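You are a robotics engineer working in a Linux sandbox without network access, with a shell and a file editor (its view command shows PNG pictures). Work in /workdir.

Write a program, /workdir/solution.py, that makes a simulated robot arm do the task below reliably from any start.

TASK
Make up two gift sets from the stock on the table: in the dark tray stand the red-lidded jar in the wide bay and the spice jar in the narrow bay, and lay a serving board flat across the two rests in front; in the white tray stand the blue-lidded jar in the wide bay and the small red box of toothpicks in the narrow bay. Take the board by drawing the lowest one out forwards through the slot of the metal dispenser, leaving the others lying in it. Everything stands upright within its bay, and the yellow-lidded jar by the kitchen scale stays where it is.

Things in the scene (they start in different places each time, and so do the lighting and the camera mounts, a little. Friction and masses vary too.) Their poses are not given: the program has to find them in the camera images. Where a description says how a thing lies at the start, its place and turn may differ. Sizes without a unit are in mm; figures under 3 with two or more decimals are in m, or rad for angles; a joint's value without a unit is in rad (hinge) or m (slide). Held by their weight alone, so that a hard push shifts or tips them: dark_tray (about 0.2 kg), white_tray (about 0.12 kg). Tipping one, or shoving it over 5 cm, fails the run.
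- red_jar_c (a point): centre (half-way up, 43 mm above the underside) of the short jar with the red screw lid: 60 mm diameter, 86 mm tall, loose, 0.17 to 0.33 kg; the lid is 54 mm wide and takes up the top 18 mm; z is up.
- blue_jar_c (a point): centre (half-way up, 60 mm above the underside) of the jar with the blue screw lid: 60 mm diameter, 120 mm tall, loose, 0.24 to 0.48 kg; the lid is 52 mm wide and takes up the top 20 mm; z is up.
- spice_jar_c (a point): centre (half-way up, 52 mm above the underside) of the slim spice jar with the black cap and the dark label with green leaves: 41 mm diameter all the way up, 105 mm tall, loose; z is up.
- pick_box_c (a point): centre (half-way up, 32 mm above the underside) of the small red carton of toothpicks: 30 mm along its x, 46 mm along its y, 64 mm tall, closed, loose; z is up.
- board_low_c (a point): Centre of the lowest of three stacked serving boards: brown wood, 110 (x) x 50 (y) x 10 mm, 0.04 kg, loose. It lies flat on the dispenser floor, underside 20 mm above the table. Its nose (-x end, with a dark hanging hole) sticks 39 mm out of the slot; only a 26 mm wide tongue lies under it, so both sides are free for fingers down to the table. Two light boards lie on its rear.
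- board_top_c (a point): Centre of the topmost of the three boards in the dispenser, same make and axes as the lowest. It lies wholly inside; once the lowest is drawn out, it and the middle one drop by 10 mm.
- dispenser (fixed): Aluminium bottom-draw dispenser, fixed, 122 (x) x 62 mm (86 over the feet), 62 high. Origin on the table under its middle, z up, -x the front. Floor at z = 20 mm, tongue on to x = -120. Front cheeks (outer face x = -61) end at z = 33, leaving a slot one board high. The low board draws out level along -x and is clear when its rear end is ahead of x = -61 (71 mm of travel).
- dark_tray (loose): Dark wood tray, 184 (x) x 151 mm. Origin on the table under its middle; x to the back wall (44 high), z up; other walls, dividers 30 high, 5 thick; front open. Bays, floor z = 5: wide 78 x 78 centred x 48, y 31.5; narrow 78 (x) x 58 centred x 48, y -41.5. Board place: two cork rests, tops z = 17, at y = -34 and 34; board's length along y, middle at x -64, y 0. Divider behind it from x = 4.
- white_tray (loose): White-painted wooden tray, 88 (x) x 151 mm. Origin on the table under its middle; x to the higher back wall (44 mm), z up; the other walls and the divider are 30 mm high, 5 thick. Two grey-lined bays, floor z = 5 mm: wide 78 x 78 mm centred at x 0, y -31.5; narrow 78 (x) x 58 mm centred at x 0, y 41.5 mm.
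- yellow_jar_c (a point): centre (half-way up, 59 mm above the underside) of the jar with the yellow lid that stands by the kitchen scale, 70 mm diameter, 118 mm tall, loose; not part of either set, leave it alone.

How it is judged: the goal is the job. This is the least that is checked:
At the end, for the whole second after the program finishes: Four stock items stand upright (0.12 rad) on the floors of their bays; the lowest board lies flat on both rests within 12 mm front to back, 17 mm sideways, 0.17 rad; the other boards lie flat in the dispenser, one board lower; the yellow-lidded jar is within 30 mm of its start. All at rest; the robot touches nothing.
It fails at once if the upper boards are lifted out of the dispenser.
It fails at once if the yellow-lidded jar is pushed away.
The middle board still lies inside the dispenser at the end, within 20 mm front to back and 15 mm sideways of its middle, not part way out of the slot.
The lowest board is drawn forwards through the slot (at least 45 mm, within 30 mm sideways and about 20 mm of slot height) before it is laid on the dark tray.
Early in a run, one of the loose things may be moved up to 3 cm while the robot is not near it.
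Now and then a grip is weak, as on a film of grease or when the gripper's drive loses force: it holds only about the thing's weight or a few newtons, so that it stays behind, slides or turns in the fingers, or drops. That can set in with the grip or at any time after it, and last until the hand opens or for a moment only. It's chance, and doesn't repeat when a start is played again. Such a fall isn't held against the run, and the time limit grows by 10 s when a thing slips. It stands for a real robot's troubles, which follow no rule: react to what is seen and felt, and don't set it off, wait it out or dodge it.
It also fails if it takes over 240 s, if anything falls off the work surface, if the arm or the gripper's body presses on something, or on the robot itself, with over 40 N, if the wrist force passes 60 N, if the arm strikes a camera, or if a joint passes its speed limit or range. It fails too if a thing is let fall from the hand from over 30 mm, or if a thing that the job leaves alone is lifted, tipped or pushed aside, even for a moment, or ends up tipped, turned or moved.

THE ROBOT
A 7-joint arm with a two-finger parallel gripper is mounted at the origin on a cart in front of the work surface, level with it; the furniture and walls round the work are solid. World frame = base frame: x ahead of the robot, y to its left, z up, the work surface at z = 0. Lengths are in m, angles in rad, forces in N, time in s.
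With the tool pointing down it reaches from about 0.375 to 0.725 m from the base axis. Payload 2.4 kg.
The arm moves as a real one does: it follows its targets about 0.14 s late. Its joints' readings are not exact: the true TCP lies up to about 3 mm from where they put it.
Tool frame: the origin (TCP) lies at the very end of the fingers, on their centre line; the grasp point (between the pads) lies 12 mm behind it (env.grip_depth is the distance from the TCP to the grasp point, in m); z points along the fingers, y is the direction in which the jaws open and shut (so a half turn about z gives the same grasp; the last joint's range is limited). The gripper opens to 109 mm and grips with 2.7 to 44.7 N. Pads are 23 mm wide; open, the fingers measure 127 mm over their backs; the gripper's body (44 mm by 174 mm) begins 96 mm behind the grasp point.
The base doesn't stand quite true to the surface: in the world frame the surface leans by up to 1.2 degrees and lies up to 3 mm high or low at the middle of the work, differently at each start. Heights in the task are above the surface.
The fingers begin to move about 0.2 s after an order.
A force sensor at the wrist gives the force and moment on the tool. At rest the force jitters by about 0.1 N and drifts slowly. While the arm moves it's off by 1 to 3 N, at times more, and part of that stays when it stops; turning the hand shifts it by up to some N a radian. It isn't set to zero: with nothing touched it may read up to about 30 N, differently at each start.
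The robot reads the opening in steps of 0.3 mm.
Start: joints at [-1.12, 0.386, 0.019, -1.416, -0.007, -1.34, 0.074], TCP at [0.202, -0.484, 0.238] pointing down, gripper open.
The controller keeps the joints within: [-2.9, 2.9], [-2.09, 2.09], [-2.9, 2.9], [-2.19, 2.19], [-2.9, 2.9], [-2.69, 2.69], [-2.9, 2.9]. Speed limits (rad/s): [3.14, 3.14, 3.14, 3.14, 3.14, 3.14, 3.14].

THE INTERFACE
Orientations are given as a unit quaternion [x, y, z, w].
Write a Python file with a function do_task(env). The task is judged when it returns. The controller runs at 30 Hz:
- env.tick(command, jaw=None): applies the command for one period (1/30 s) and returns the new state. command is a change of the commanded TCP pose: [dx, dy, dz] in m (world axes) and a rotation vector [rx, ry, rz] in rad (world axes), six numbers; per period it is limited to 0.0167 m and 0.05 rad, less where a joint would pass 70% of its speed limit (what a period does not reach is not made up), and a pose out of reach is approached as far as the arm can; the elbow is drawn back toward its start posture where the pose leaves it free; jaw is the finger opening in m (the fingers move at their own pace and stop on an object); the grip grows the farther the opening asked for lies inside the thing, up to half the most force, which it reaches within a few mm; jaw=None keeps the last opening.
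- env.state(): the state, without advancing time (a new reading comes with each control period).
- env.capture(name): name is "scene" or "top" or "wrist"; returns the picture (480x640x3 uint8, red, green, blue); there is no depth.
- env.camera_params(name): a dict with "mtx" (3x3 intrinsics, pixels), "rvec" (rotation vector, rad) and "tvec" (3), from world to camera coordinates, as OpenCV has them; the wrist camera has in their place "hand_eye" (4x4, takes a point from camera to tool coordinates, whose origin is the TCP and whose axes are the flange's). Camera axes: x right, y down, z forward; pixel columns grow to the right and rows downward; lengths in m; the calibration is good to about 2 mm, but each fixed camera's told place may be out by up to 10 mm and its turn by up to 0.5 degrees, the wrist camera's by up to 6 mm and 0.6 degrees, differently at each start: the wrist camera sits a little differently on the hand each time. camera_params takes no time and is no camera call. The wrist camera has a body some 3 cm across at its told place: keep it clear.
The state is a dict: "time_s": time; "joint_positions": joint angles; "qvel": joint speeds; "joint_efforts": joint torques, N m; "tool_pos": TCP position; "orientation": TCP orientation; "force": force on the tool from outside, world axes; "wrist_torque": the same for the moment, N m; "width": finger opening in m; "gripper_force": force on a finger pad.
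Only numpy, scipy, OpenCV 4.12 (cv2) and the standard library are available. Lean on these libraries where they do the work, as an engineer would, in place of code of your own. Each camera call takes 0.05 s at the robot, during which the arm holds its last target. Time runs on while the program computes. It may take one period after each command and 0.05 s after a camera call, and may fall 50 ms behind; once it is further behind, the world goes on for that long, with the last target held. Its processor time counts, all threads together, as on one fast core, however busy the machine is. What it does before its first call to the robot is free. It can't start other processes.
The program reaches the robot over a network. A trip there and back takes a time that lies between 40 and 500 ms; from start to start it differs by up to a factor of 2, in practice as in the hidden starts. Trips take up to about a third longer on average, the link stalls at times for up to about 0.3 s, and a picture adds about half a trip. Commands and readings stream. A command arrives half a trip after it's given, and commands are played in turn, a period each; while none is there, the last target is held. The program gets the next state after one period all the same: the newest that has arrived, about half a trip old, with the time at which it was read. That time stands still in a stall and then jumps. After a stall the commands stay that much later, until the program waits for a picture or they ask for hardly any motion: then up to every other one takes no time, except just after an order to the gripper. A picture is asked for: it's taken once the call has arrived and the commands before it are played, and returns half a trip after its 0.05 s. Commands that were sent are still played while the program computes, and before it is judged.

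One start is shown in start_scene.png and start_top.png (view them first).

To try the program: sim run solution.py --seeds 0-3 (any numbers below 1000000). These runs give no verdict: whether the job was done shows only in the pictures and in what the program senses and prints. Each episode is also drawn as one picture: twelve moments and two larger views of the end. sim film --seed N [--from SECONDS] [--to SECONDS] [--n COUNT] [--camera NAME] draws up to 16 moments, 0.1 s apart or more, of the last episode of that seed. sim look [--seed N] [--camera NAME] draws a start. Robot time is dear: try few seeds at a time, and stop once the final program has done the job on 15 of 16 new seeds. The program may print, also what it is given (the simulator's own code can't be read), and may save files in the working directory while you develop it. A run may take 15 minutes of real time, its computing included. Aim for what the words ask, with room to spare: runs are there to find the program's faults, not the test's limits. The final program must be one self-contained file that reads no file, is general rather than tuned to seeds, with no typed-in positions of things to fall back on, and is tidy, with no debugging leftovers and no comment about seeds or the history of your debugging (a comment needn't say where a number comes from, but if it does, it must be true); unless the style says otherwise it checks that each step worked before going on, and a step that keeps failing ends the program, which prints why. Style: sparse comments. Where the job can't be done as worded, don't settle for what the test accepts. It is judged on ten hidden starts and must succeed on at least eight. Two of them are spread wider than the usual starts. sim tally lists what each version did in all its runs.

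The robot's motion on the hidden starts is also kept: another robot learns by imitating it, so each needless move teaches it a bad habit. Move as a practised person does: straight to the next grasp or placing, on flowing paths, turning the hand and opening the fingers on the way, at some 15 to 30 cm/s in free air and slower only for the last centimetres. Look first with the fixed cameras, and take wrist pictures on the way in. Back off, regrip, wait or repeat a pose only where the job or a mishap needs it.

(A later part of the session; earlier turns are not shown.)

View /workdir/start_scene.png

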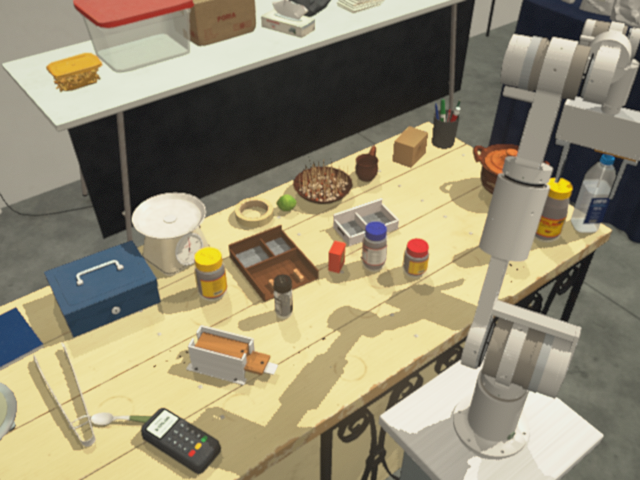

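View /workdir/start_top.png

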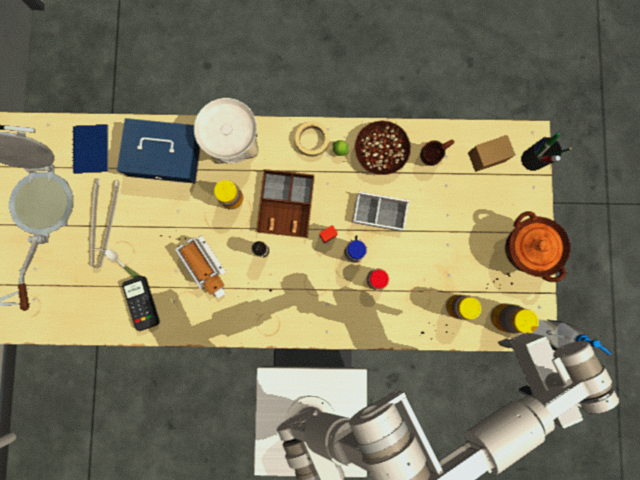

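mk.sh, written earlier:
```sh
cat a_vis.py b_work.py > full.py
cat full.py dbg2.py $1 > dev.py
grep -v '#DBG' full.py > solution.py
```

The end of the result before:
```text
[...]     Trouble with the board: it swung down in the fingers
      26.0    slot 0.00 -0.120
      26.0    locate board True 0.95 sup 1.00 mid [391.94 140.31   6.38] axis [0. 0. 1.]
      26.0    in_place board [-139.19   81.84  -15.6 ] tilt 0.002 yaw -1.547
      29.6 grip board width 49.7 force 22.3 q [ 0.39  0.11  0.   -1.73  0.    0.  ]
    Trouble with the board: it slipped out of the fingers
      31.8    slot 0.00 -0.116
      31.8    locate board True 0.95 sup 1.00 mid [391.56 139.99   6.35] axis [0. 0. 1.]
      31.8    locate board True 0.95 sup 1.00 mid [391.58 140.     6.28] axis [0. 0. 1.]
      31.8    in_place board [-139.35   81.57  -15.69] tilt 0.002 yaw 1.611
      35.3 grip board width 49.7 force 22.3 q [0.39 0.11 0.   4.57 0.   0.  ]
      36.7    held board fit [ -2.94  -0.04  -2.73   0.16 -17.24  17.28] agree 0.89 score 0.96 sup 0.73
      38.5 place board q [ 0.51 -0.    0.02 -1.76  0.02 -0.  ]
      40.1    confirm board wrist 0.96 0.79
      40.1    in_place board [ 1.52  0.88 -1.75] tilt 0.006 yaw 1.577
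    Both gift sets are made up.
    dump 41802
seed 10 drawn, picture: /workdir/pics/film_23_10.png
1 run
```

```bash
cd /workdir; sh mk.sh; wc -l solution.py; awk 'length>120{print FILENAME": "FNR": "length}' solution.py; sed -n '/^UNPLACED/,/^# -* the job/p' solution.py
```

```bash
cd /workdir; sed -n '/^# -* the job/,$p' solution.py
```

```text
1420 solution.py
solution.py: 437: 127
solution.py: 895: 132
solution.py: 1069: 129
solution.py: 1411: 126
UNPLACED = (30, 30, 0.8, 2, 2, 200)
STOCK = ("red jar", "blue jar", "spice jar", "toothpick box")
SEEN = 0.45


def upright(T):
    return T[2, 2] > 0.75


def attitudes(body):
    """Ways a thing can rest on a level surface, with its middle over the origin."""
    half = np.arange(8) * np.pi / 8
    if body.name == "board":
        turns = [pose(yaw=yaw) for yaw in half]
    elif body.round[0]:
        turns = [pose()] + [pose(yaw=yaw, pitch=np.pi / 2) for yaw in np.arange(16) * np.pi / 8]
    else:
        sides = pose(), pose(pitch=np.pi / 2), pose(roll=np.pi / 2)
        turns = [pose(yaw=yaw) @ side for side in sides for yaw in half]
    return [pose((0, 0, abs(T[2, :3]) @ body.size / 2)) @ T @ pose(-body.middle) for T in turns]


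class Workplace(Scene):
    """The things of this job, found with the top camera and followed with the wrist camera."""

    def __init__(self, params):
        super().__init__()
        self.table = self.add("table", None, np.eye(4), (0, 0, 6, 12, 12, 0))
        self.tool = self.add("tool", None, np.eye(4), np.zeros(6))
        self.hand = self.add("hand", self.tool, np.eye(4), np.zeros(6))
        self.grip = self.add("grip", self.tool, np.eye(4), np.zeros(6))
        top, wrist = params("top"), params("wrist")
        seat = inv(screw(np.r_[np.ravel(top["tvec"]), np.ravel(top["rvec"])]))
        self.add("top", None, seat, (6, 6, 25, 5, 5, 5)).mtx = np.array(top["mtx"])
        self.add("wrist", self.tool, np.array(wrist["hand_eye"]), (4, 4, 4, 6, 6, 6)).mtx = np.array(wrist["mtx"])
        self.calibrated = False

    def picture(self, name, image, state):
        self.tool.local = tool_pose(state)
        self.reset(self.tool, (1, 1, 0.7, 4, 4, 4))
        self.hand.shape(finger_parts(state["width"]))
        picture = Picture(image, self.frames[name], self.table, self.fits)
        if name == "wrist" and not self.calibrated:
            self.calibrated = self.calibrate(picture)
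        return picture

    def calibrate(self, picture):
        """Finds the wrist camera's seat from the finger pads."""
        camera = picture.camera
        y = self.hand.lo[0, 1]
        pad = grid(np.linspace(-0.011, 0.011, 8), np.linspace(-0.057, -0.001, 16), y)[:, [0, 2, 1]]
        pads = apply(self.hand.world, np.vstack([pad, pad * (1, -1, 1)]))
        shifts = grid(*[np.arange(-9, 10) * MM] * 2)
        uv = picture.project(pads - (shifts @ camera.world[:3, :3].T)[:, None])
        shift = shifts[picture.fit(BLACK, uv).mean(1).argmax()]
        return self.refine(picture, [self.hand], camera.local @ pose(shift), (8, 4, 3), camera)

    def group(self, name):
        """A thing together with those that lie in it."""
        body = self.frames[name]
        return [body] + [b for b in self.bodies() if b.parent is body]

    def on_table(self, body):
        return inv(self.table.world) @ body.world

    def obstacles(self, *but):
        return [b for b in self.bodies() if self.table in b.chain() and b.name not in but]

    def spots(self, picture, colour, height, step):
        """Places in and around the arm's reach where a picture shows a colour."""
        spots = grid(np.arange(0.18, 0.8, step), np.arange(-0.65, 0.65, step))
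        spots = spots[abs(np.hypot(*spots.T[:2]) - 0.54) < 0.26]
        uv = picture.project(apply(self.table.world, spots + (0, 0, height)))
        return spots[picture.fit(CLASSES.index(colour), uv) > 0.35]

    def bare_spots(self, picture):
        """Places in easy reach around which a picture shows only the table and things that are known."""
        spots = grid(np.arange(0.36, 0.62, 0.03), np.arange(-0.4, 0.4, 0.03))
        spots = spots[abs(np.hypot(*spots.T[:2]) - 0.51) < 0.1]
        around = apply(self.table.world, (spots[:, None] + grid(*[np.linspace(-0.07, 0.07, 7)] * 2)).reshape(-1, 3))
        known = cast([b for b in self.obstacles() if b.name in STOCK], picture.eye, unit(around - picture.eye))[2] >= 0
        bare = np.maximum(picture.fit(TABLE, picture.project(around)) > 0.2, known)
        return spots[bare.reshape(len(spots), -1).mean(1) > 0.85]

    def find(self, picture, name, spots, yaws):
        """Puts a thing at the best of the spots and yaws; tells whether it is really there."""
        if not len(spots):
            return False
        group = self.group(name)
        scores = self.survey(picture, group, [pose(yaw=yaw) for yaw in yaws], spots)
        i, k = np.unravel_index(scores.argmax(), scores.shape)
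        group[0].local = pose(spots[k], yaws[i])
        score, group[0].local = self.search(picture, group, 0.012, 0.1 * (len(yaws) > 1))
        self.refine(picture, group, reaches=(2, 2))
        self.loosen(group[0], (3, 3, 0, 0, 0, 30 * (len(yaws) > 1)))
        return score > SEEN and scores.max() > 0.15

    def find_all(self, picture):
        facing = np.arange(-1.2, 1.21, 0.12)
        for name, colour, height, step, yaws in (
                ("dark tray", "wood", 0.02, 0.012, facing), ("white tray", "liner", 0.02, 0.008, facing),
                ("dispenser", "board", 0.05, 0.008, np.arange(-1.2, 2, 0.12)),
                ("red jar", "red", 0.086, 0.006, [0]), ("blue jar", "blue", 0.12, 0.006, [0]),
                ("spice jar", "black", 0.1, 0.005, [0]),
                ("toothpick box", "carton", 0.064, 0.005, np.arange(0, np.pi, 0.26))):
            body = self.add(name, self.table, np.eye(4), UNPLACED, MODELS[name])
            if name == "dispenser":
                self.add("board", body, pose((-0.045, 0, 0.02)), (2, 1, 0.2, 0, 0, 8), MODELS["board"])
                self.add("stack", body, pose((0, 0, 0.03)), (1.5, 1, 0.3, 0, 0, 8), MODELS["stack"])
            if not self.find(picture, name, self.spots(picture, colour, height, step), yaws):
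                raise Mishap(f"the {name} is not in sight")
        # Every yellow lid marks a tall jar to keep clear of.
        spots = self.spots(picture, "yellow", 0.118, 0.008)
        for n in range(4):
            jar = self.add(f"yellow jar {n}", self.table, np.eye(4), UNPLACED, MODELS["yellow jar"])
            if not self.find(picture, jar.name, spots, [0]):
                jar.parts = []
                break
            spots = spots[np.linalg.norm(spots - jar.local[:3, 3], axis=1) > 0.06]

    def track(self, picture, name, wanted=False):
        """Updates a thing that stands on the table; unless it is wanted, only from a good view."""
        group = self.group(name)
        body = group[0]
        if self.score(picture, group)[1] < (0.25 if wanted else 0.75):
            return False
        turns = not body.round[0]
        score, found = self.search(picture, group, 0.045, 0.2 * turns)
        if score < SEEN:
            return False
        doubt = 2.5 * np.sqrt(self.cov[body.slot, body.slot]) + np.array((5, 5, 5, 80, 80, 80)) * MM
        moved = (abs(unscrew(inv(body.local) @ found)) > doubt).any()
        self.loosen(body, np.array((1, 1, 0, 0, 0, 5 * turns)) * (25 if moved else 1))
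        return self.refine(picture, group, found, least=0.4 if wanted else 0.7)

    def confirm(self, picture, body):
        """Tells whether a thing is seen about where it is believed to be."""
        score, share = self.score(picture, [body])
        reaches = (7, 4, 3) if picture.camera.name == "wrist" else (3, 2)
        return share > 0.6 and score > SEEN and self.refine(picture, [body], reaches=reaches, least=0.5)

    def blobs(self, picture, body):
        """Rays to the largest patches of a thing's colour that no other known thing accounts for."""
        key = body.colour[0]
        fit = self.fits[key] - (body.name == "board") * self.fits[WOOD]
        mask = cv2.morphologyEx((fit[picture.code] > 0.5).astype(np.uint8), cv2.MORPH_OPEN, np.ones((3, 3)))
        _, _, stats, centres = cv2.connectedComponentsWithStats(mask)
        rays = picture.rays(centres[1:])
        reach = (picture.eye[2] - 0.03) / -np.minimum(rays[:, 2], -0.1)
        area = stats[1:, cv2.CC_STAT_AREA] * (reach / picture.camera.mtx[0, 0]) ** 2
        ground = picture.eye + rays * reach[:, None]
        others = [b for b in self.bodies() if b is not body]
        _, colour, owner = cast(others, picture.eye, rays)
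        keep = ((area > 1.5e-4) & (area < 0.012) & (colour != key) & (owner != others.index(self.hand))
                & (abs(np.hypot(*ground.T[:2]) - 0.54) < 0.26) & (ground[:, 0] > 0.2))
        return rays[keep][np.argsort(-area[keep])[:4]]

    def ground(self, points, margin, highest, *but):
        """Height of the tray or dispenser part, up to highest, that lies under or near each point."""
        gaps = (b.gaps(points) for b in self.obstacles(*but))
        return np.max([np.where((distance < margin) & (tops < highest + 0.003), tops, 0).max(1)
                       for distance, tops in gaps], axis=0)

    def rested(self, body, T, eye, highest):
        """The pose T, moved along the line of sight until the thing lies on what is under it."""
        inner = body.middle + body.size * np.array(list(itertools.product(np.linspace(-0.3, 0.3, 4), repeat=3)))
        sight = apply(T, body.middle) - eye
        gap = self.ground(apply(T, inner), 0.006, highest, body.name).max() - apply(T, body.corners)[:, 2].min()
        return pose(sight * gap / sight[2]) @ T

    def candidates(self, picture, body):
        """The likeliest resting poses of a thing, from the patches of its colour and from where it was."""
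        last, to_table = body.local, inv(self.table.world)
        eye, key = apply(to_table, picture.eye), (body.lo[0] + body.hi[0]) / 2
        trials = [(last, 0.04)]
        for ray in self.blobs(picture, body) @ to_table[:3, :3].T:
            for attitude in attitudes(body):
                mark = apply(attitude, key)
                trials.append((pose(eye + ray * (mark[2] - eye[2]) / ray[2] - mark) @ attitude, 0.018))
        results = []
        for T, reach in trials:
            body.local = self.rested(body, T, eye, 0.017)
            if self.score(picture, [body])[1] > 0.3:
                turn = 0 if body.round[0] and upright(body.local) else 0.1
                results.append(self.search(picture, [body], reach, turn))
        body.local = last
        starts = [start for _, start in sorted(results, key=lambda r: -r[0])[:4]]
        if body.name == "board":
            starts += [start @ pose((x, 0, 0)) for start in starts[:2] for x in (-0.024, -0.012, 0.012, 0.024)]
        return [self.rested(body, start, eye, 0.03) for start in starts] + [last]

    def locate(self, picture, body):
        """Finds a thing wherever and however it has come to rest; lying level is likelier than leaning."""
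        last, saved, best = body.local, self.save(), (SEEN, None)
        reaches = (10, 6, 4, 3) if picture.camera.name == "wrist" else (3, 2)
        for start, level in itertools.product(self.candidates(picture, body), (True, False)):
            body.local, vertical = start, abs(start[2, :3])
            self.reset(body, np.r_[15 - 13.5 * vertical * level, 150 - 140 * (1 - vertical) * level])
            if self.refine(picture, [body], reaches=reaches):
                support = self.support(picture, body) if body.name == "board" else self.agreement
                score = self.score(picture, [body])[0] * (0.25 + 0.75 * support) * (1 if level else 0.88)
                if score > best[0]:
                    best = score, self.save()
            self.restore(saved)
        if best[1]:
            self.restore(best[1])
            if body.name == "toothpick box" and not upright(body.local):
                self.orient_box(picture, body, last[:3, 2])
        return bool(best[1])

    def orient_box(self, picture, box, last_axis):
        """Tells a lying box's top by the pale emblem on its upper half, or else by how it lay before."""
        face = grid(np.linspace(-0.01, 0.01, 7), np.linspace(-0.02, 0.02, 15))[:, [2, 0, 1]]
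        face[:, 0] = box.hi[0, 0] * np.sign(box.local[2, 0])
        pale = 1 - picture.fit(box.colour[0], picture.project(apply(box.world, face + box.middle)))
        marked = abs(box.local[2, 0]) > 0.7 and pale.mean() > 0.25
        if (pale @ face[:, 2] if marked else box.local[:3, 2] @ last_axis) < 0:
            box.local = box.local @ pose(box.middle, roll=np.pi) @ pose(-box.middle)

    def locate_in_slot(self, picture, board):
        """Looks for the board anywhere along its way out of the dispenser."""
        last, dispenser = board.local, self.frames["dispenser"]
        board.parent, results = dispenser, []
        for x in np.arange(-0.124, -0.036, 0.004):
            board.local = pose((x, 0, 0.02))
            score, share = self.score(picture, [board])
            results.append((score * (share > 0.25), board.local))
        score, board.local = max(results, key=lambda r: r[0])
        self.reset(board, (4, 2, 0.5, 0, 0, 30))
        if score > 0.7 and self.refine(picture, [board], least=0.75):
            return True
        board.parent, board.local = self.table, last
        return False

    def attach(self, body):
        """Hangs a thing on the hand, centred and squared between the fingers."""
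        self.grip.local = pose((0, 0, -0.012)) @ FLIP
        T = inv(self.grip.world) @ body.world
        if body.round[0]:
            now, squared = T[:3, 2], unit(T[:3, 2] * (1, 0, 1))
        else:
            now = T[:3, abs(T[1, :3]).argmax()]
            squared = np.array([0, np.sign(now[1]), 0])
        T = screw(np.r_[0, 0, 0, np.cross(now, squared)]) @ T
        T[1, 3] -= apply(T, body.middle)[1]
        body.parent, body.local = self.grip, T
        self.reset(body, np.zeros(6))

    def detach(self, body, spread):
        body.parent, body.local = self.table, self.on_table(body)
        self.reset(body, spread)

    def track_held(self, picture, body):
        """Measures how a held thing has slid or swung in the fingers; tells whether it is seen there."""
        before = self.grip.local
        if body.name == "board":
            seen = self.fit_held_board(picture, body)
        else:
            self.fit_held(picture, body, self.held_shift(picture, body, np.arange(-6, 7) * 0.1))
            seen = self.score(picture, [body])[0] > SEEN
        # Things slide down, not up, so a small rise is doubted.
        rise = (inv(before) @ self.grip.local)[2, 3]
        self.grip.local = self.grip.local @ pose((0, 0, -np.clip(rise / 2, 0, 0.0012)))
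        return seen

    def held_shift(self, picture, body, pitches):
        """The slide and swing in the fingers that best agree with a picture's colours, small ones preferred."""
        points, colour, weight, _ = self.template([body], picture.eye, picture)
        points = apply(inv(self.grip.world), points)
        shifts = grid(np.arange(-4, 6) * 0.004, np.arange(-14, 3) * 0.003)[:, [0, 2, 1]]
        results = []
        for pitch in pitches:
            moved = apply(pose(pitch=pitch), points) + shifts[:, None]
            scores = picture.fit(colour, picture.project(apply(self.grip.world, moved))) @ weight
            scores -= 2 * np.linalg.norm(shifts, axis=1) + 0.3 * abs(pitch)
            results.append((scores.max(), pose(shifts[scores.argmax()], pitch=pitch)))
        return max(results, key=lambda r: r[0])[1]

    def fit_held(self, picture, body, move):
        x, _, z, _, pitch, _ = abs(unscrew(move)) / MM
        self.reset(self.grip, (3 + x, 0.7, 4 + z, 5, (10 if body.round[0] else 30) + pitch, 8))
        fitted = self.refine(picture, [body], self.grip.local @ move, (10, 6, 3, 3), self.grip)
        if not fitted and x + z > 15:
            self.grip.local = self.grip.local @ move
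        return fitted

    def fit_held_board(self, picture, board):
        """Goes by the board's edges, since its colour is much like the dark tray's."""
        saved, best = self.save(), (0.58, None)
        swings = [pose(pitch=pitch) for pitch in (*np.arange(1, 11) * 0.15, -0.2, -0.4)]
        for move in [np.eye(4), self.held_shift(picture, board, [0]), *swings]:
            if self.fit_held(picture, board, move) and self.score(picture, [board])[0] > SEEN:
                merit = (self.agreement + self.support(picture, board)) / 2
                best = max(best, (merit, self.save()), key=lambda b: b[0])
            self.restore(saved)
            if best[0] > 0.75:
                break
        if best[1]:
            self.restore(best[1])
        return bool(best[1])


# ---------------------------------------------------------------- motion

RATE = 30
FAST, BRISK, SLOW, TURN = 0.28, 0.18, 0.06, 1.2
SHOULDER_HEIGHT, WRIST_LENGTH = 0.226, 0.339


def hand_pose(q):
    """Tool pose from x, y, z, yaw, pitch and roll; with all angles zero it points down."""
    return pose(q[:3], *q[3:]) @ FLIP


def hand_coords(T):
    return np.r_[T[:3, 3], Rotation.from_matrix((T @ FLIP)[:3, :3]).as_euler("ZYX")]


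def shifted(q, ahead=0.0, up=0.0):
    return q + (ahead * np.cos(q[3]), ahead * np.sin(q[3]), up, 0, 0, 0)


def wrist_turn(q):
    """The hand's yaw from the line of the arm, which the last joint has to supply."""
    return wrap(q[3] - np.arctan2(q[1], q[0]))


def strain(q):
    """How far a hand pose lies outside what the arm reaches with ease; zero within."""
    T = hand_pose(q)
    stretch = np.linalg.norm(apply(T, (0, 0, -WRIST_LENGTH)) - (0, 0, SHOULDER_HEIGHT))
    outward = T[:2, 2] @ unit(q[:2])
    return max(0, 0.4 - stretch, stretch - 0.79, (outward - 0.4) / 3, (abs(wrist_turn(q)) - 2.55) / 3)


class Slip(Mishap):
    def __init__(self, place):
        super().__init__("it slipped out of the fingers")
        self.place = place


class Blocked(Mishap):
    pass


class Arm:
    """Streams smooth paths that are given in the table's frame."""

    def __init__(self, env):
        self.env = env
        self.state = env.state()
        self.target = tool_pose(self.state)
        self.ground = np.eye(4)
        self.jaw = self.state["width"]
        self.least_width = 0.0

    @property
    def at(self):
        return self.unwound(hand_coords(inv(self.ground) @ self.target))

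    @staticmethod
    def unwound(q):
        return np.r_[q[:3], np.arctan2(q[1], q[0]) + wrist_turn(q), q[4:]]

    def step(self, target):
        turn = Rotation.from_matrix(target[:3, :3] @ self.target[:3, :3].T).as_rotvec()
        self.state = self.env.tick(np.r_[target[:3, 3] - self.target[:3, 3], turn], self.jaw)
        self.target = target

    def hold(self, seconds):
        for _ in range(round(seconds * RATE)):
            self.step(self.target)

    def move(self, legs, jaw=None, jaw_after=0, blend=0.4, guard=None):
        """Runs through (coordinates, speed) legs with rounded corners; the jaw is set after jaw_after legs."""
        points, times = [self.at], [0.0]
        for q, speed in legs:
            q = self.unwound(q)
            d = q - points[-1]
            times.append(times[-1] + max(np.linalg.norm(d[:3]) / speed, np.linalg.norm(d[3:] * (1 + abs(q[4]), 2, 2)) / TURN, 1e-3))
            points.append(q)
        window = np.hanning(round(blend * RATE) + 2)[1:-1]
        clock = np.arange(-(len(window) // 2), times[-1] * RATE + len(window) / 2 + 1) / RATE
        path = np.column_stack([np.interp(clock, times, column) for column in np.transpose(points)])
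        path = convolve1d(path, window / window.sum(), axis=0, mode="nearest")
        force = self.state["force"].copy()
        for i, (t, q) in enumerate(zip(clock, path)):
            if jaw is not None and t >= times[jaw_after]:
                self.jaw = jaw
            self.step(self.ground @ hand_pose(q))
            if guard and np.linalg.norm(self.state["force"] - force) > guard:
                self.target_back()
                raise Mishap("the hand ran into something")
            if self.state["width"] < self.least_width:
                slip = Slip(self.state["tool_pos"])
                self.brake(q, q - path[max(i - 1, 0)])
                raise slip

    def brake(self, q, velocity):
        for share in np.linspace(0.85, 0, 6):
            q = q + velocity * share
            self.step(self.ground @ hand_pose(q))

    def target_back(self):
        """Takes the load off by returning the target to just above where the arm was last seen."""
        start, end = self.at, shifted(self.unwound(hand_coords(inv(self.ground) @ tool_pose(self.state))), up=0.004)
        for q in np.linspace(start, end, 2 + int(np.linalg.norm((end - start)[:3]) / 0.008))[1:]:
            self.step(self.ground @ hand_pose(q))

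    def settle(self):
        """Waits for the arm to arrive, and ties the target to where it is."""
        self.hold(1.0)
        self.target = tool_pose(self.state)

    def capture(self, name):
        """Takes a picture with the arm at rest, and ties the target to where the arm is."""
        image = self.env.capture(name)
        self.state = self.env.state()
        self.target = tool_pose(self.state)
        return image


# ---------------------------------------------------------------- the job
```

```text
# ---------------------------------------------------------------- the job

# Tray, place in it, the yaws that fit there (None for any) and the play in x and y.
PLACES = {
    "red jar": ("dark tray", (0.048, 0.0315, 0.005), None, (0.012, 0.012)),
    "spice jar": ("dark tray", (0.050, -0.0415, 0.005), None, (0.023, 0.012)),
    "blue jar": ("white tray", (0, -0.0315, 0.005), None, (0.012, 0.012)),
    "toothpick box": ("white tray", (-0.004, 0.0415, 0.005), (-np.pi / 2, np.pi / 2), (0.022, 0.017)),
    "board": ("dark tray", (-0.064, 0, 0.017), (-np.pi / 2, np.pi / 2), (0.008, 0.012)),
}
# Height of the fingertips above a standing thing's underside.
TIP_HEIGHT = {"red jar": 0.042, "blue jar": 0.068, "spice jar": 0.060, "toothpick box": 0.037}
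SPARE_TO_GRASP, SPARE_TO_RELEASE = 0.03, 0.013
FIRM_GRIP = 15
ATTEMPTS = 6


def hand_points(width):
    """Points on the underside and outside of the hand and its camera, in the tool's frame."""
    y = width / 2
    rows = [(0.012, y, 0), (0.012, y + 0.01, 0), (0.012, y + 0.011, -0.045), (0.017, y + 0.035, -0.088),
            (0.022, 0.087, -0.107), (0.022, 0.045, -0.107), (0.022, 0, -0.107), (0.022, 0.087, -0.17),
            (0.045, 0.03, -0.19)]
    points = [(sx * x, sy * y, z) for x, y, z in rows for sx in (-1, 1) for sy in (-1, 1)]
    return np.array(points + [(0.095, 0.017, -0.155), (0.06, 0.017, -0.155)])


class Job:
    def __init__(self, env):
        self.work = Workplace(env.camera_params)
        self.arm = Arm(env)
        self.held = self.last_held = self.taken_from = None
        self.placed, self.checked, self.lost = set(), set(), set()
        self.bare_spots = None

    # ---- seeing

    def look(self, camera="wrist"):
        self.arm.hold(0.17)
        return self.work.picture(camera, self.arm.capture(camera), self.arm.state)

    def follow(self, picture, *but):
        """Follows whatever else is well in view."""
        work = self.work
        for body in work.obstacles(*but, *self.placed, *self.lost):
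            if body.parent is work.table and upright(body.local):
                work.track(picture, body.name)

    def check_placed(self, picture):
        work = self.work
        for name in self.placed - self.checked:
            if work.confirm(picture, work.frames[name]) and self.in_place(work.frames[name]):
                self.checked.add(name)

    def align(self):
        """Makes the arm's idea of the table agree with the last wrist picture."""
        self.arm.ground = tool_pose(self.arm.state) @ inv(self.work.tool.world) @ self.work.table.world

    def sees(self, picture, name):
        self.follow(picture, name)
        seen = self.work.track(picture, name, wanted=True)
        self.align()
        self.check_placed(picture)
        return seen

    def in_place(self, body):
        tray, spot, yaws, play = PLACES[body.name]
        T = inv(self.work.frames[tray].world) @ body.world
        square = body.name != "board" or abs(wrap(heading(T) - yaws[0], np.pi)) < 0.12
        return square and T[2, 2] > np.cos(0.12) and (abs(T[:3, 3] - spot) < (*play, 0.008)).all()

    def sight(self, body):
        """Finds a lost thing: from close above where it should be, then from higher up, then with the top camera."""
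        arm, work = self.arm, self.work
        self.lost.add(body.name)
        if body.parent is not work.table:
            work.detach(body, UNPLACED)
        height, surveyed = 0.16, False
        for _ in range(5):
            spot = apply(body.local, body.middle)
            q = shifted(np.r_[spot[:2], height, np.clip(arm.at[3], -1, 1), 0, 0], -0.03)
            q[:2] = unit(q[:2]) * np.clip(np.hypot(*q[:2]), 0.38, 0.68)
            arm.move(self.route(q, 0.1), 0.1, 1)
            picture = self.look()
            self.follow(picture)
            found = body.name == "board" and work.locate_in_slot(picture, body) or work.locate(picture, body)
            self.align()
            if found:
                if height < 0.2 and np.linalg.norm((apply(work.on_table(body), body.middle) - spot)[:2]) < 0.1:
                    self.lost.discard(body.name)
                    return
                work.detach(body, UNPLACED)
                height = 0.16
            elif height < 0.2:
                height = 0.27
            elif not surveyed:
                surveyed, height, side = True, 0.16, np.sign(arm.at[1]) or 1
                arm.move(self.route(np.array([0.25, 0.45 * side, 0.27, side, 0, 0]), 0.1))
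                if not work.locate(self.look("top"), body):
                    break
            else:
                break
        raise Mishap("it is nowhere to be seen")

    # ---- planning

    def room(self, q, width, *but):
        """Least distance from the hand at q, or coming down to it, to anything it could hit."""
        points = apply(hand_pose(q), hand_points(width))
        gaps = (body.gaps(points) for body in self.work.obstacles(*but))
        return min(np.maximum(distance, points[:, 2:] - tops).min() for distance, tops in gaps)

    def choose(self, options, yaw, wanted_room, *but, weight=250):
        """Of (hand pose, opening, cost) options, the one in reach with room enough and the least turning."""
        at = self.arm.at

        def cost(option):
            q, width, extra = option
            turning = 0.5 * abs(self.arm.unwound(q)[3] - at[3]) + abs(wrap(q[3] - yaw))
            return extra + turning + 300 * strain(q) + weight * max(0, wanted_room - self.room(q, width, *but))

        return min(options, key=cost)[0]

    def route(self, goal, width, least_rise=0.0):
        """Legs to a goal, or to a point above it, as low as the things on the way allow."""
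        start, goal = self.arm.at, self.arm.unwound(goal)
        points = hand_points(width)
        if self.held:
            points = np.vstack([points, apply(self.in_hand(), self.held.corners)])
        share = np.linspace(0, 1, 25)
        line = start + share[:, None] * (goal - start)
        line[:, :2] = unit(line[:, :2]) * np.maximum(np.hypot(*line.T[:2]), min(0.385, *np.hypot(*line[[0, -1]].T[:2])))[:, None]
        cloud = np.vstack([apply(hand_pose(q), points) for q in line])
        floor = np.full(len(cloud), 0.03)
        for body in self.work.obstacles():
            distance, tops = body.gaps(cloud)
            floor = np.maximum(floor, np.where(distance < 0.035, tops + 0.022, 0).max(1))
        z = maximum_filter1d(line[:, 2] + (floor - cloud[:, 2]).reshape(len(line), -1).max(1), 3, mode="nearest")
        z[0], z[-1] = max(z[0], start[2] + least_rise), max(z[-1], goal[2])
        hull = [0]
        while (i := hull[-1]) < len(z) - 1:
            hull.append(i + 1 + np.argmax((z[i + 1:] - z[i]) / (share[i + 1:] - share[i])))
        line[:, 2] = np.interp(share, share[hull], z[hull])
        return [(line[0], BRISK if self.held else 0.22)] + [(q, FAST) for q in line[1:]]

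    def in_hand(self):
        return inv(self.work.tool.world) @ self.held.world

    def span(self, body, q):
        """A thing's width between the fingers of the hand at q."""
        if body.round[0]:
            return body.size[0]
        return body.size[abs(hand_pose(q)[:3, 1] @ self.work.on_table(body)[:3, :3]).argmax()]

    def opening(self, body, q):
        """As wide an opening for a grasp as the things around it allow."""
        size = self.span(body, q)
        for spare, room in ((0.044, 0.015), (SPARE_TO_GRASP, 0.003)):
            if self.room(q, size + spare, body.name) > room:
                return min(size + spare, 0.108)
        return size + SPARE_TO_RELEASE

    def top(self, body):
        return apply(self.work.on_table(body), body.corners)[:, 2].max()

    def grasp_pose(self, body, yaw):
        T = self.work.on_table(body)
        if body.parent is not self.work.table:
            return np.r_[apply(T, (-0.039, 0, -0.004)), heading(T), 0, 0]
        if body.name == "board":
            low = [np.r_[apply(T, (x, 0, -0.003)), heading(T) + turn, 0, 0]
                   for x in (0, -0.03, 0.03) for turn in (0, np.pi)]
            poses = [(clear := self.above_ground(q, body), 300 * (clear[2] - q[2])) for q in low]
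        elif body.round[0]:
            xyz = apply(T, (0, 0, TIP_HEIGHT[body.name]))
            poses = [(np.r_[xyz, yaw + turn, 0, 0], 0) for turn in np.arange(-8, 9) * 0.2]
        else:
            xyz = apply(T, (0, 0, TIP_HEIGHT[body.name]))
            poses = [(np.r_[xyz, heading(T) + k * np.pi / 2, 0, 0], 0 if k % 2 else 2.5) for k in range(4)]
        return self.choose([(q, self.span(body, q) + SPARE_TO_GRASP, c) for q, c in poses], yaw, 0.02, body.name)

    def above_ground(self, q, body):
        """The hand pose q, raised if need be until the open fingertips clear what lies under them."""
        tips = apply(hand_pose(q), hand_points(self.span(body, q) + SPARE_TO_GRASP)[:8])
        ground = self.work.ground(tips, 0.003, 0.045, body.name)
        return shifted(q, up=max(0, (ground + 0.003 - tips[:, 2]).max()))

    def place_pose(self, body, yaw):
        tray, spot, yaws, _ = PLACES[body.name]
        T, grasp = self.work.on_table(self.work.frames[tray]), inv(self.in_hand())
        if yaws is None:
            yaws = yaw - hand_coords(T @ grasp)[3] + np.arange(-8, 9) * 0.2
        width = self.arm.state["width"] + SPARE_TO_RELEASE
        poses = [shifted(hand_coords(T @ pose(spot, turn) @ grasp), up=0.0015) for turn in yaws]
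        return self.choose([(q, width, 0) for q in poses], yaw, 0.01, tray)

    def slanted_grasp(self, body, T):
        """A grasp from the top end of a thing lying at T, and a cost that is zero if the grasp can be made."""
        axis = T[:3, 2]
        q = np.r_[apply(T, body.middle) + 0.008 * axis, np.arctan2(-axis[1], -axis[0]), -np.pi / 4, 0]
        q[:3] += 0.009 * hand_pose(q)[:3, 2]
        clear = self.above_ground(q, body)
        room = self.room(clear, self.span(body, q) + SPARE_TO_GRASP, body.name)
        return clear, 300 * (strain(q) + max(0, clear[2] - q[2] - 0.006) + max(0, 0.012 - room))

    def spot_costs(self):
        """For each bare spot, how crowded and how far away it is."""
        gaps = np.min([b.gaps(self.bare_spots)[0].min(1) for b in self.work.obstacles()], axis=0)
        return 100 * np.maximum(0, 0.1 - gaps) + 4 * np.linalg.norm(self.bare_spots[:, :2] - self.arm.at[:2], axis=1)

    def free_spot(self, body, rests):
        """Where to put the held thing on bare table, in one of the attitudes rests, taken from the arm's line."""
        grasp, at = inv(self.in_hand()), self.arm.at
        costs, options = self.spot_costs(), []
        for i in np.argsort(costs)[:120 // len(rests)]:
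            spot = self.bare_spots[i]
            for rest in rests:
                T = pose(spot, np.arctan2(spot[1], spot[0])) @ rest
                later = 0 if upright(T) else 3 * self.slanted_grasp(body, T)[1]
                options.append((hand_coords(T @ grasp), 0.1, costs[i] + later))
        return hand_pose(self.choose(options, at[3], 0.025)) @ self.in_hand()

    def order(self):
        """The stock by the shortest way round, the lower thing of each tray first; then the board."""
        frames = self.work.frames

        def travel(names):
            stops = [self.arm.at[:3]]
            for name in names:
                stops += [frames[name].local[:3, 3], apply(frames[PLACES[name][0]].local, PLACES[name][1])]
            return np.linalg.norm(np.diff(stops + [frames["dispenser"].local[:3, 3]], axis=0), axis=1).sum()

        orders = [o for o in itertools.permutations(STOCK)
                  if o.index("red jar") < o.index("spice jar") and o.index("toothpick box") < o.index("blue jar")]
        return [*min(orders, key=travel), "board"]

    # ---- doing

    def descend(self, goal, entry, jaw=None):
        """Comes in over a goal, then straight down at least the last stretch of height entry."""
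        at = self.arm.at
        over = shifted(goal, up=np.clip(at[2] - goal[2] - 0.03, entry, entry + 0.03))
        far = np.linalg.norm((goal - at)[:2]) > 0.075 or np.linalg.norm((self.arm.unwound(goal) - at)[3:]) > 0.7
        legs = self.route(over, self.arm.jaw) if far else [(over, BRISK)]
        if abs(goal[4] - at[4]) > 0.5:
            self.arm.move(legs)
            self.arm.settle()
            legs = []
        legs += [(shifted(goal, up=0.012), BRISK), (goal, SLOW)]
        self.arm.move(legs, jaw, len(legs), blend=0.33, guard=15)

    def approach(self, body):
        """Goes to just short of the grasp and takes a close look."""
        arm, work = self.arm, self.work
        q = self.grasp_pose(body, heading(work.frames[PLACES[body.name][0]].local))
        opening = self.opening(body, q)
        hover = shifted(q, -0.018, self.top(body) - q[2] + 0.035)
        arm.move(self.route(hover, max(opening, arm.jaw)), opening, 1)
        if not self.sees(self.look(), body.name if body.parent is work.table else body.parent.name):
            raise Mishap("it is not where it was")

    def grasp(self, body, q):
        arm, work = self.arm, self.work
        size = self.span(body, q)
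        opening = self.opening(body, q)
        if self.room(q, opening, body.name) < 0.001 or q[2] > self.top(body) - 0.003:
            raise Blocked("there is no room for the fingers")
        arm.jaw, arm.least_width = opening, 0.0
        self.descend(q, self.top(body) - q[2] + 0.015, size - 0.022)
        for regrip in (False, True, True):
            if regrip:
                arm.jaw = size + SPARE_TO_RELEASE
                arm.hold(0.5)
                arm.jaw = size - 0.022
            for _ in range(round(1.7 * RATE)):
                arm.step(arm.target)
                if arm.state["gripper_force"] > FIRM_GRIP:
                    break
            if not -0.011 < arm.state["width"] - size < 0.008:
                break
            if arm.state["gripper_force"] > FIRM_GRIP:
                work.tool.local = work.table.world @ hand_pose(q)
                self.taken_from = work.on_table(body)
                work.attach(body)
                self.held = self.last_held = body
                arm.least_width = size - 0.014
                return
        raise Mishap("the fingers got no firm hold")

    def check_held(self, picture):
        if self.arm.state["width"] < self.arm.least_width:
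            raise Slip(self.arm.state["tool_pos"])
        return self.work.track_held(picture, self.held)

    def draw(self, board):
        """Pulls the held board level out of the slot until its rear end is seen to be clear."""
        arm, work = self.arm, self.work
        dispenser = work.frames["dispenser"]
        for pull in range(4):
            rear = apply(inv(dispenser.world) @ board.world, board.corners)[:, 0].max()
            if pull and rear < -0.063:
                work.frames["stack"].local = pose((0, 0, 0.02))
                return
            q = shifted(arm.at, up=0.001 * (not pull))
            out = np.r_[work.on_table(dispenser)[:3, 0] * min(-0.069 - rear, 0), 0, 0, 0]
            arm.move([(q, 0.01), (q + out, 0.12)], guard=25)
            picture = self.look()
            if not self.check_held(picture):
                break
        self.release()
        raise Mishap("it did not come out of the slot")

    def place(self, body, rise):
        arm, work = self.arm, self.work
        tray = work.frames[PLACES[body.name][0]]
        q = self.place_pose(body, heading(tray.local))
        hover = shifted(q, up=0.055)
        hover[:3] -= work.on_table(tray)[:3, 0] * (0.015 if body.name == "board" else 0.05)
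        arm.move(self.route(hover, arm.state["width"], rise))
        for higher in (False, True):
            if higher:
                arm.move([(shifted(arm.at, up=0.07), BRISK)])
            picture = self.look()
            held = self.check_held(picture)
            if body.name == "board" and (work.on_table(body)[2, 2] < 0.93 if held else higher):
                self.lay_down(body, held)
                raise Mishap("it swung down in the fingers")
            if self.sees(picture, tray.name) and held:
                break
        else:
            raise Mishap(f"it cannot be lined up with the {tray.name}")
        self.set_down(self.place_pose(body, q[3]), 0.04)

    def set_down(self, q, entry):
        self.descend(q, entry)
        self.work.tool.local = self.work.table.world @ hand_pose(shifted(q, up=-0.0015))
        self.release()

    def release(self):
        self.work.detach(self.held, (3, 3, 1.5, 10, 10, 30))
        self.held = None
        self.arm.jaw = self.arm.state["width"] + SPARE_TO_RELEASE
        self.arm.hold(0.3)

    def lay_down(self, board, seen):
        """Stands a hanging board's low end on bare table and lowers the hand around it until the board lies flat."""
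        arm, work = self.arm, self.work
        if not seen:
            work.grip.local = work.grip.local @ pose(pitch=1.3)
        at, T = arm.at, work.on_table(board)
        ends = apply(T, [(-0.055, 0, 0.005), (0.055, 0, 0.005)])
        arm_to_end = ends[ends[:, 2].argmin()] - apply(hand_pose(at), (0, 0, -0.009))
        length = np.linalg.norm(arm_to_end)
        ahead = arm_to_end[:2] @ (np.cos(at[3]), np.sin(at[3]))
        side, slope = (-1 if ahead < -0.02 else 1), np.arctan2(-arm_to_end[2], abs(ahead))
        spot = self.bare_spots[self.spot_costs().argmin()]
        end = shifted(np.r_[spot, at[3], 0, 0], side * length / 2)
        arc = [shifted(end, -side * length * np.cos(a), length * np.sin(a) * 0.96) for a in np.linspace(slope, 0.07, 8)]
        arm.move(self.route(shifted(arc[0], up=0.02), arm.state["width"]))
        arm.move([(q, 0.08) for q in arc], guard=25)
        self.release()
        board.local = pose(spot, at[3])

    def stand_up(self, body):
        """Rights a fallen thing with a slanted grasp or, if that cannot be made, lays it where it can."""
        T = self.work.on_table(body)
        q, cost = self.slanted_grasp(body, T)
        if cost < 1:
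            rests = [pose(yaw=yaw) for yaw in np.arange(12) * np.pi / 6]
        else:
            axis, middle = T[:3, 2], apply(T, body.middle)
            poses = [self.above_ground(np.r_[middle + along * axis - (0, 0, 0.01), q[3] + turn, 0, 0], body)
                     for along, turn in itertools.product((0, -0.02, 0.02), (0, np.pi))]
            if not body.round[0]:
                poses += [self.above_ground(np.r_[middle - (0, 0, 0.01), q[3] + turn, 0, 0], body)
                          for turn in (-np.pi / 2, np.pi / 2)]
            options = [(p, self.span(body, p) + SPARE_TO_GRASP, 200 * (p[2] + np.linalg.norm(p[:2] - middle[:2]) / 9))
                       for p in poses]
            q = self.choose(options, self.arm.at[3], 0.002, body.name, weight=1500)
            flat = screw(np.r_[0, 0, 0, np.cross(axis, unit(axis * (1, 1, 0)))]) @ pose(-T[:3, 3]) @ T
            depth = body.size[0] if body.round[0] else body.size[abs(flat[2, :3]).argmax()]
            across = np.pi / 2 - np.arctan2(axis[1], axis[0])
            rests = [pose((0, 0, depth / 2), across + turn) @ flat @ pose(-body.middle) for turn in (0, np.pi)]
        self.grasp(body, q)
        goal = self.free_spot(body, rests)
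        self.arm.move(self.route(shifted(hand_coords(goal @ inv(self.in_hand())), up=0.04), self.arm.jaw + 0.02, 0.05))
        self.check_held(self.look())
        self.align()
        self.set_down(shifted(hand_coords(goal @ inv(self.in_hand())), up=0.003), 0.02)

    def transfer(self, body):
        """Brings one thing to its place, from whatever state it is in."""
        rise = 0.0
        if not self.held:
            if body.name in self.lost:
                self.sight(body)
                for _ in range(3):
                    if upright(self.work.on_table(body)):
                        break
                    self.stand_up(body)
                    self.sight(body)
                if self.in_place(body):
                    self.checked.add(body.name)
                    return
                if not upright(self.work.on_table(body)):
                    raise Mishap("it will not stand up")
            else:
                self.approach(body)
            in_slot = body.parent is not self.work.table
            q = self.grasp_pose(body, self.arm.at[3])
            # Going straight up this far frees the fingers, should the thing stay behind.
            rise = self.top(body) - q[2] + 0.015
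            self.grasp(body, q)
            if in_slot:
                self.draw(body)
        self.place(body, rise)

    def recover(self, mishap, body):
        """Sorts out the hand and the records after a mishap; returns the thing to be dealt with next."""
        arm, work = self.arm, self.work
        if isinstance(mishap, Slip):
            body, self.held = self.last_held, None
            spot = apply(inv(arm.ground), mishap.place)
            work.detach(body, UNPLACED)
            away = spot - apply(self.taken_from, body.middle)
            if np.linalg.norm(away[:2]) < body.size[0] * 0.6 + 0.04 and away[2] < body.size[2] / 2 + 0.06:
                body.local = self.taken_from
            else:
                body.local = pose((*spot[:2], 0), heading(body.local))
                self.checked.clear()
        arm.least_width *= bool(self.held)
        if not self.held:
            if arm.jaw < arm.state["width"] and arm.state["gripper_force"] > 1:
                arm.jaw = arm.state["width"] + SPARE_TO_RELEASE
                arm.hold(0.4)
            self.lost.add(body.name)
            self.placed.discard(body.name)
        return body.name

    def inspect(self):
        """Withdraws and looks over both sets; returns the things not seen to be in place."""
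        self.arm.move([(shifted(self.arm.at, up=max(0.17 - self.arm.at[2], 0)), 0.22)])
        for camera in ("wrist", "top"):
            if self.placed - self.checked:
                picture = self.look(camera)
                if camera == "wrist":
                    self.follow(picture)
                self.check_placed(picture)
        return [name for name in PLACES if name not in self.checked]

    def run(self):
        arm, work = self.arm, self.work
        picture = work.picture("top", arm.capture("top"), arm.state)
        work.find_all(picture)
        self.bare_spots = work.bare_spots(picture)
        todo, tries = self.order(), collections.Counter()
        while todo:
            name = todo[0]
            tries[name] += 1
            if tries[name] > ATTEMPTS:
                raise Mishap(f"the {name} is not in place after {ATTEMPTS} tries")
            try:
                self.transfer(work.frames[name])
                self.placed.add(todo.pop(0))
                if not todo:
                    todo = self.inspect()
                    self.lost.update(todo)
                    self.placed -= self.lost
            except Mishap as mishap:
                name = self.recover(mishap, work.frames[name])
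                print(f"Trouble with the {name}: {mishap}")
                todo = [n for n in todo if n != name]
                stock = [n for n in todo if n in STOCK and isinstance(mishap, Blocked)]
                nearest = sorted(stock, key=lambda n: np.linalg.norm((work.frames[n].world - work.frames[name].world)[:2, 3]))
                todo = list(dict.fromkeys(nearest[:1] + [name] + todo))
        print("Both gift sets are made up.")


def do_task(env):
    try:
        Job(env).run()
    except Mishap as mishap:
        print("Stopped:", mishap)
```

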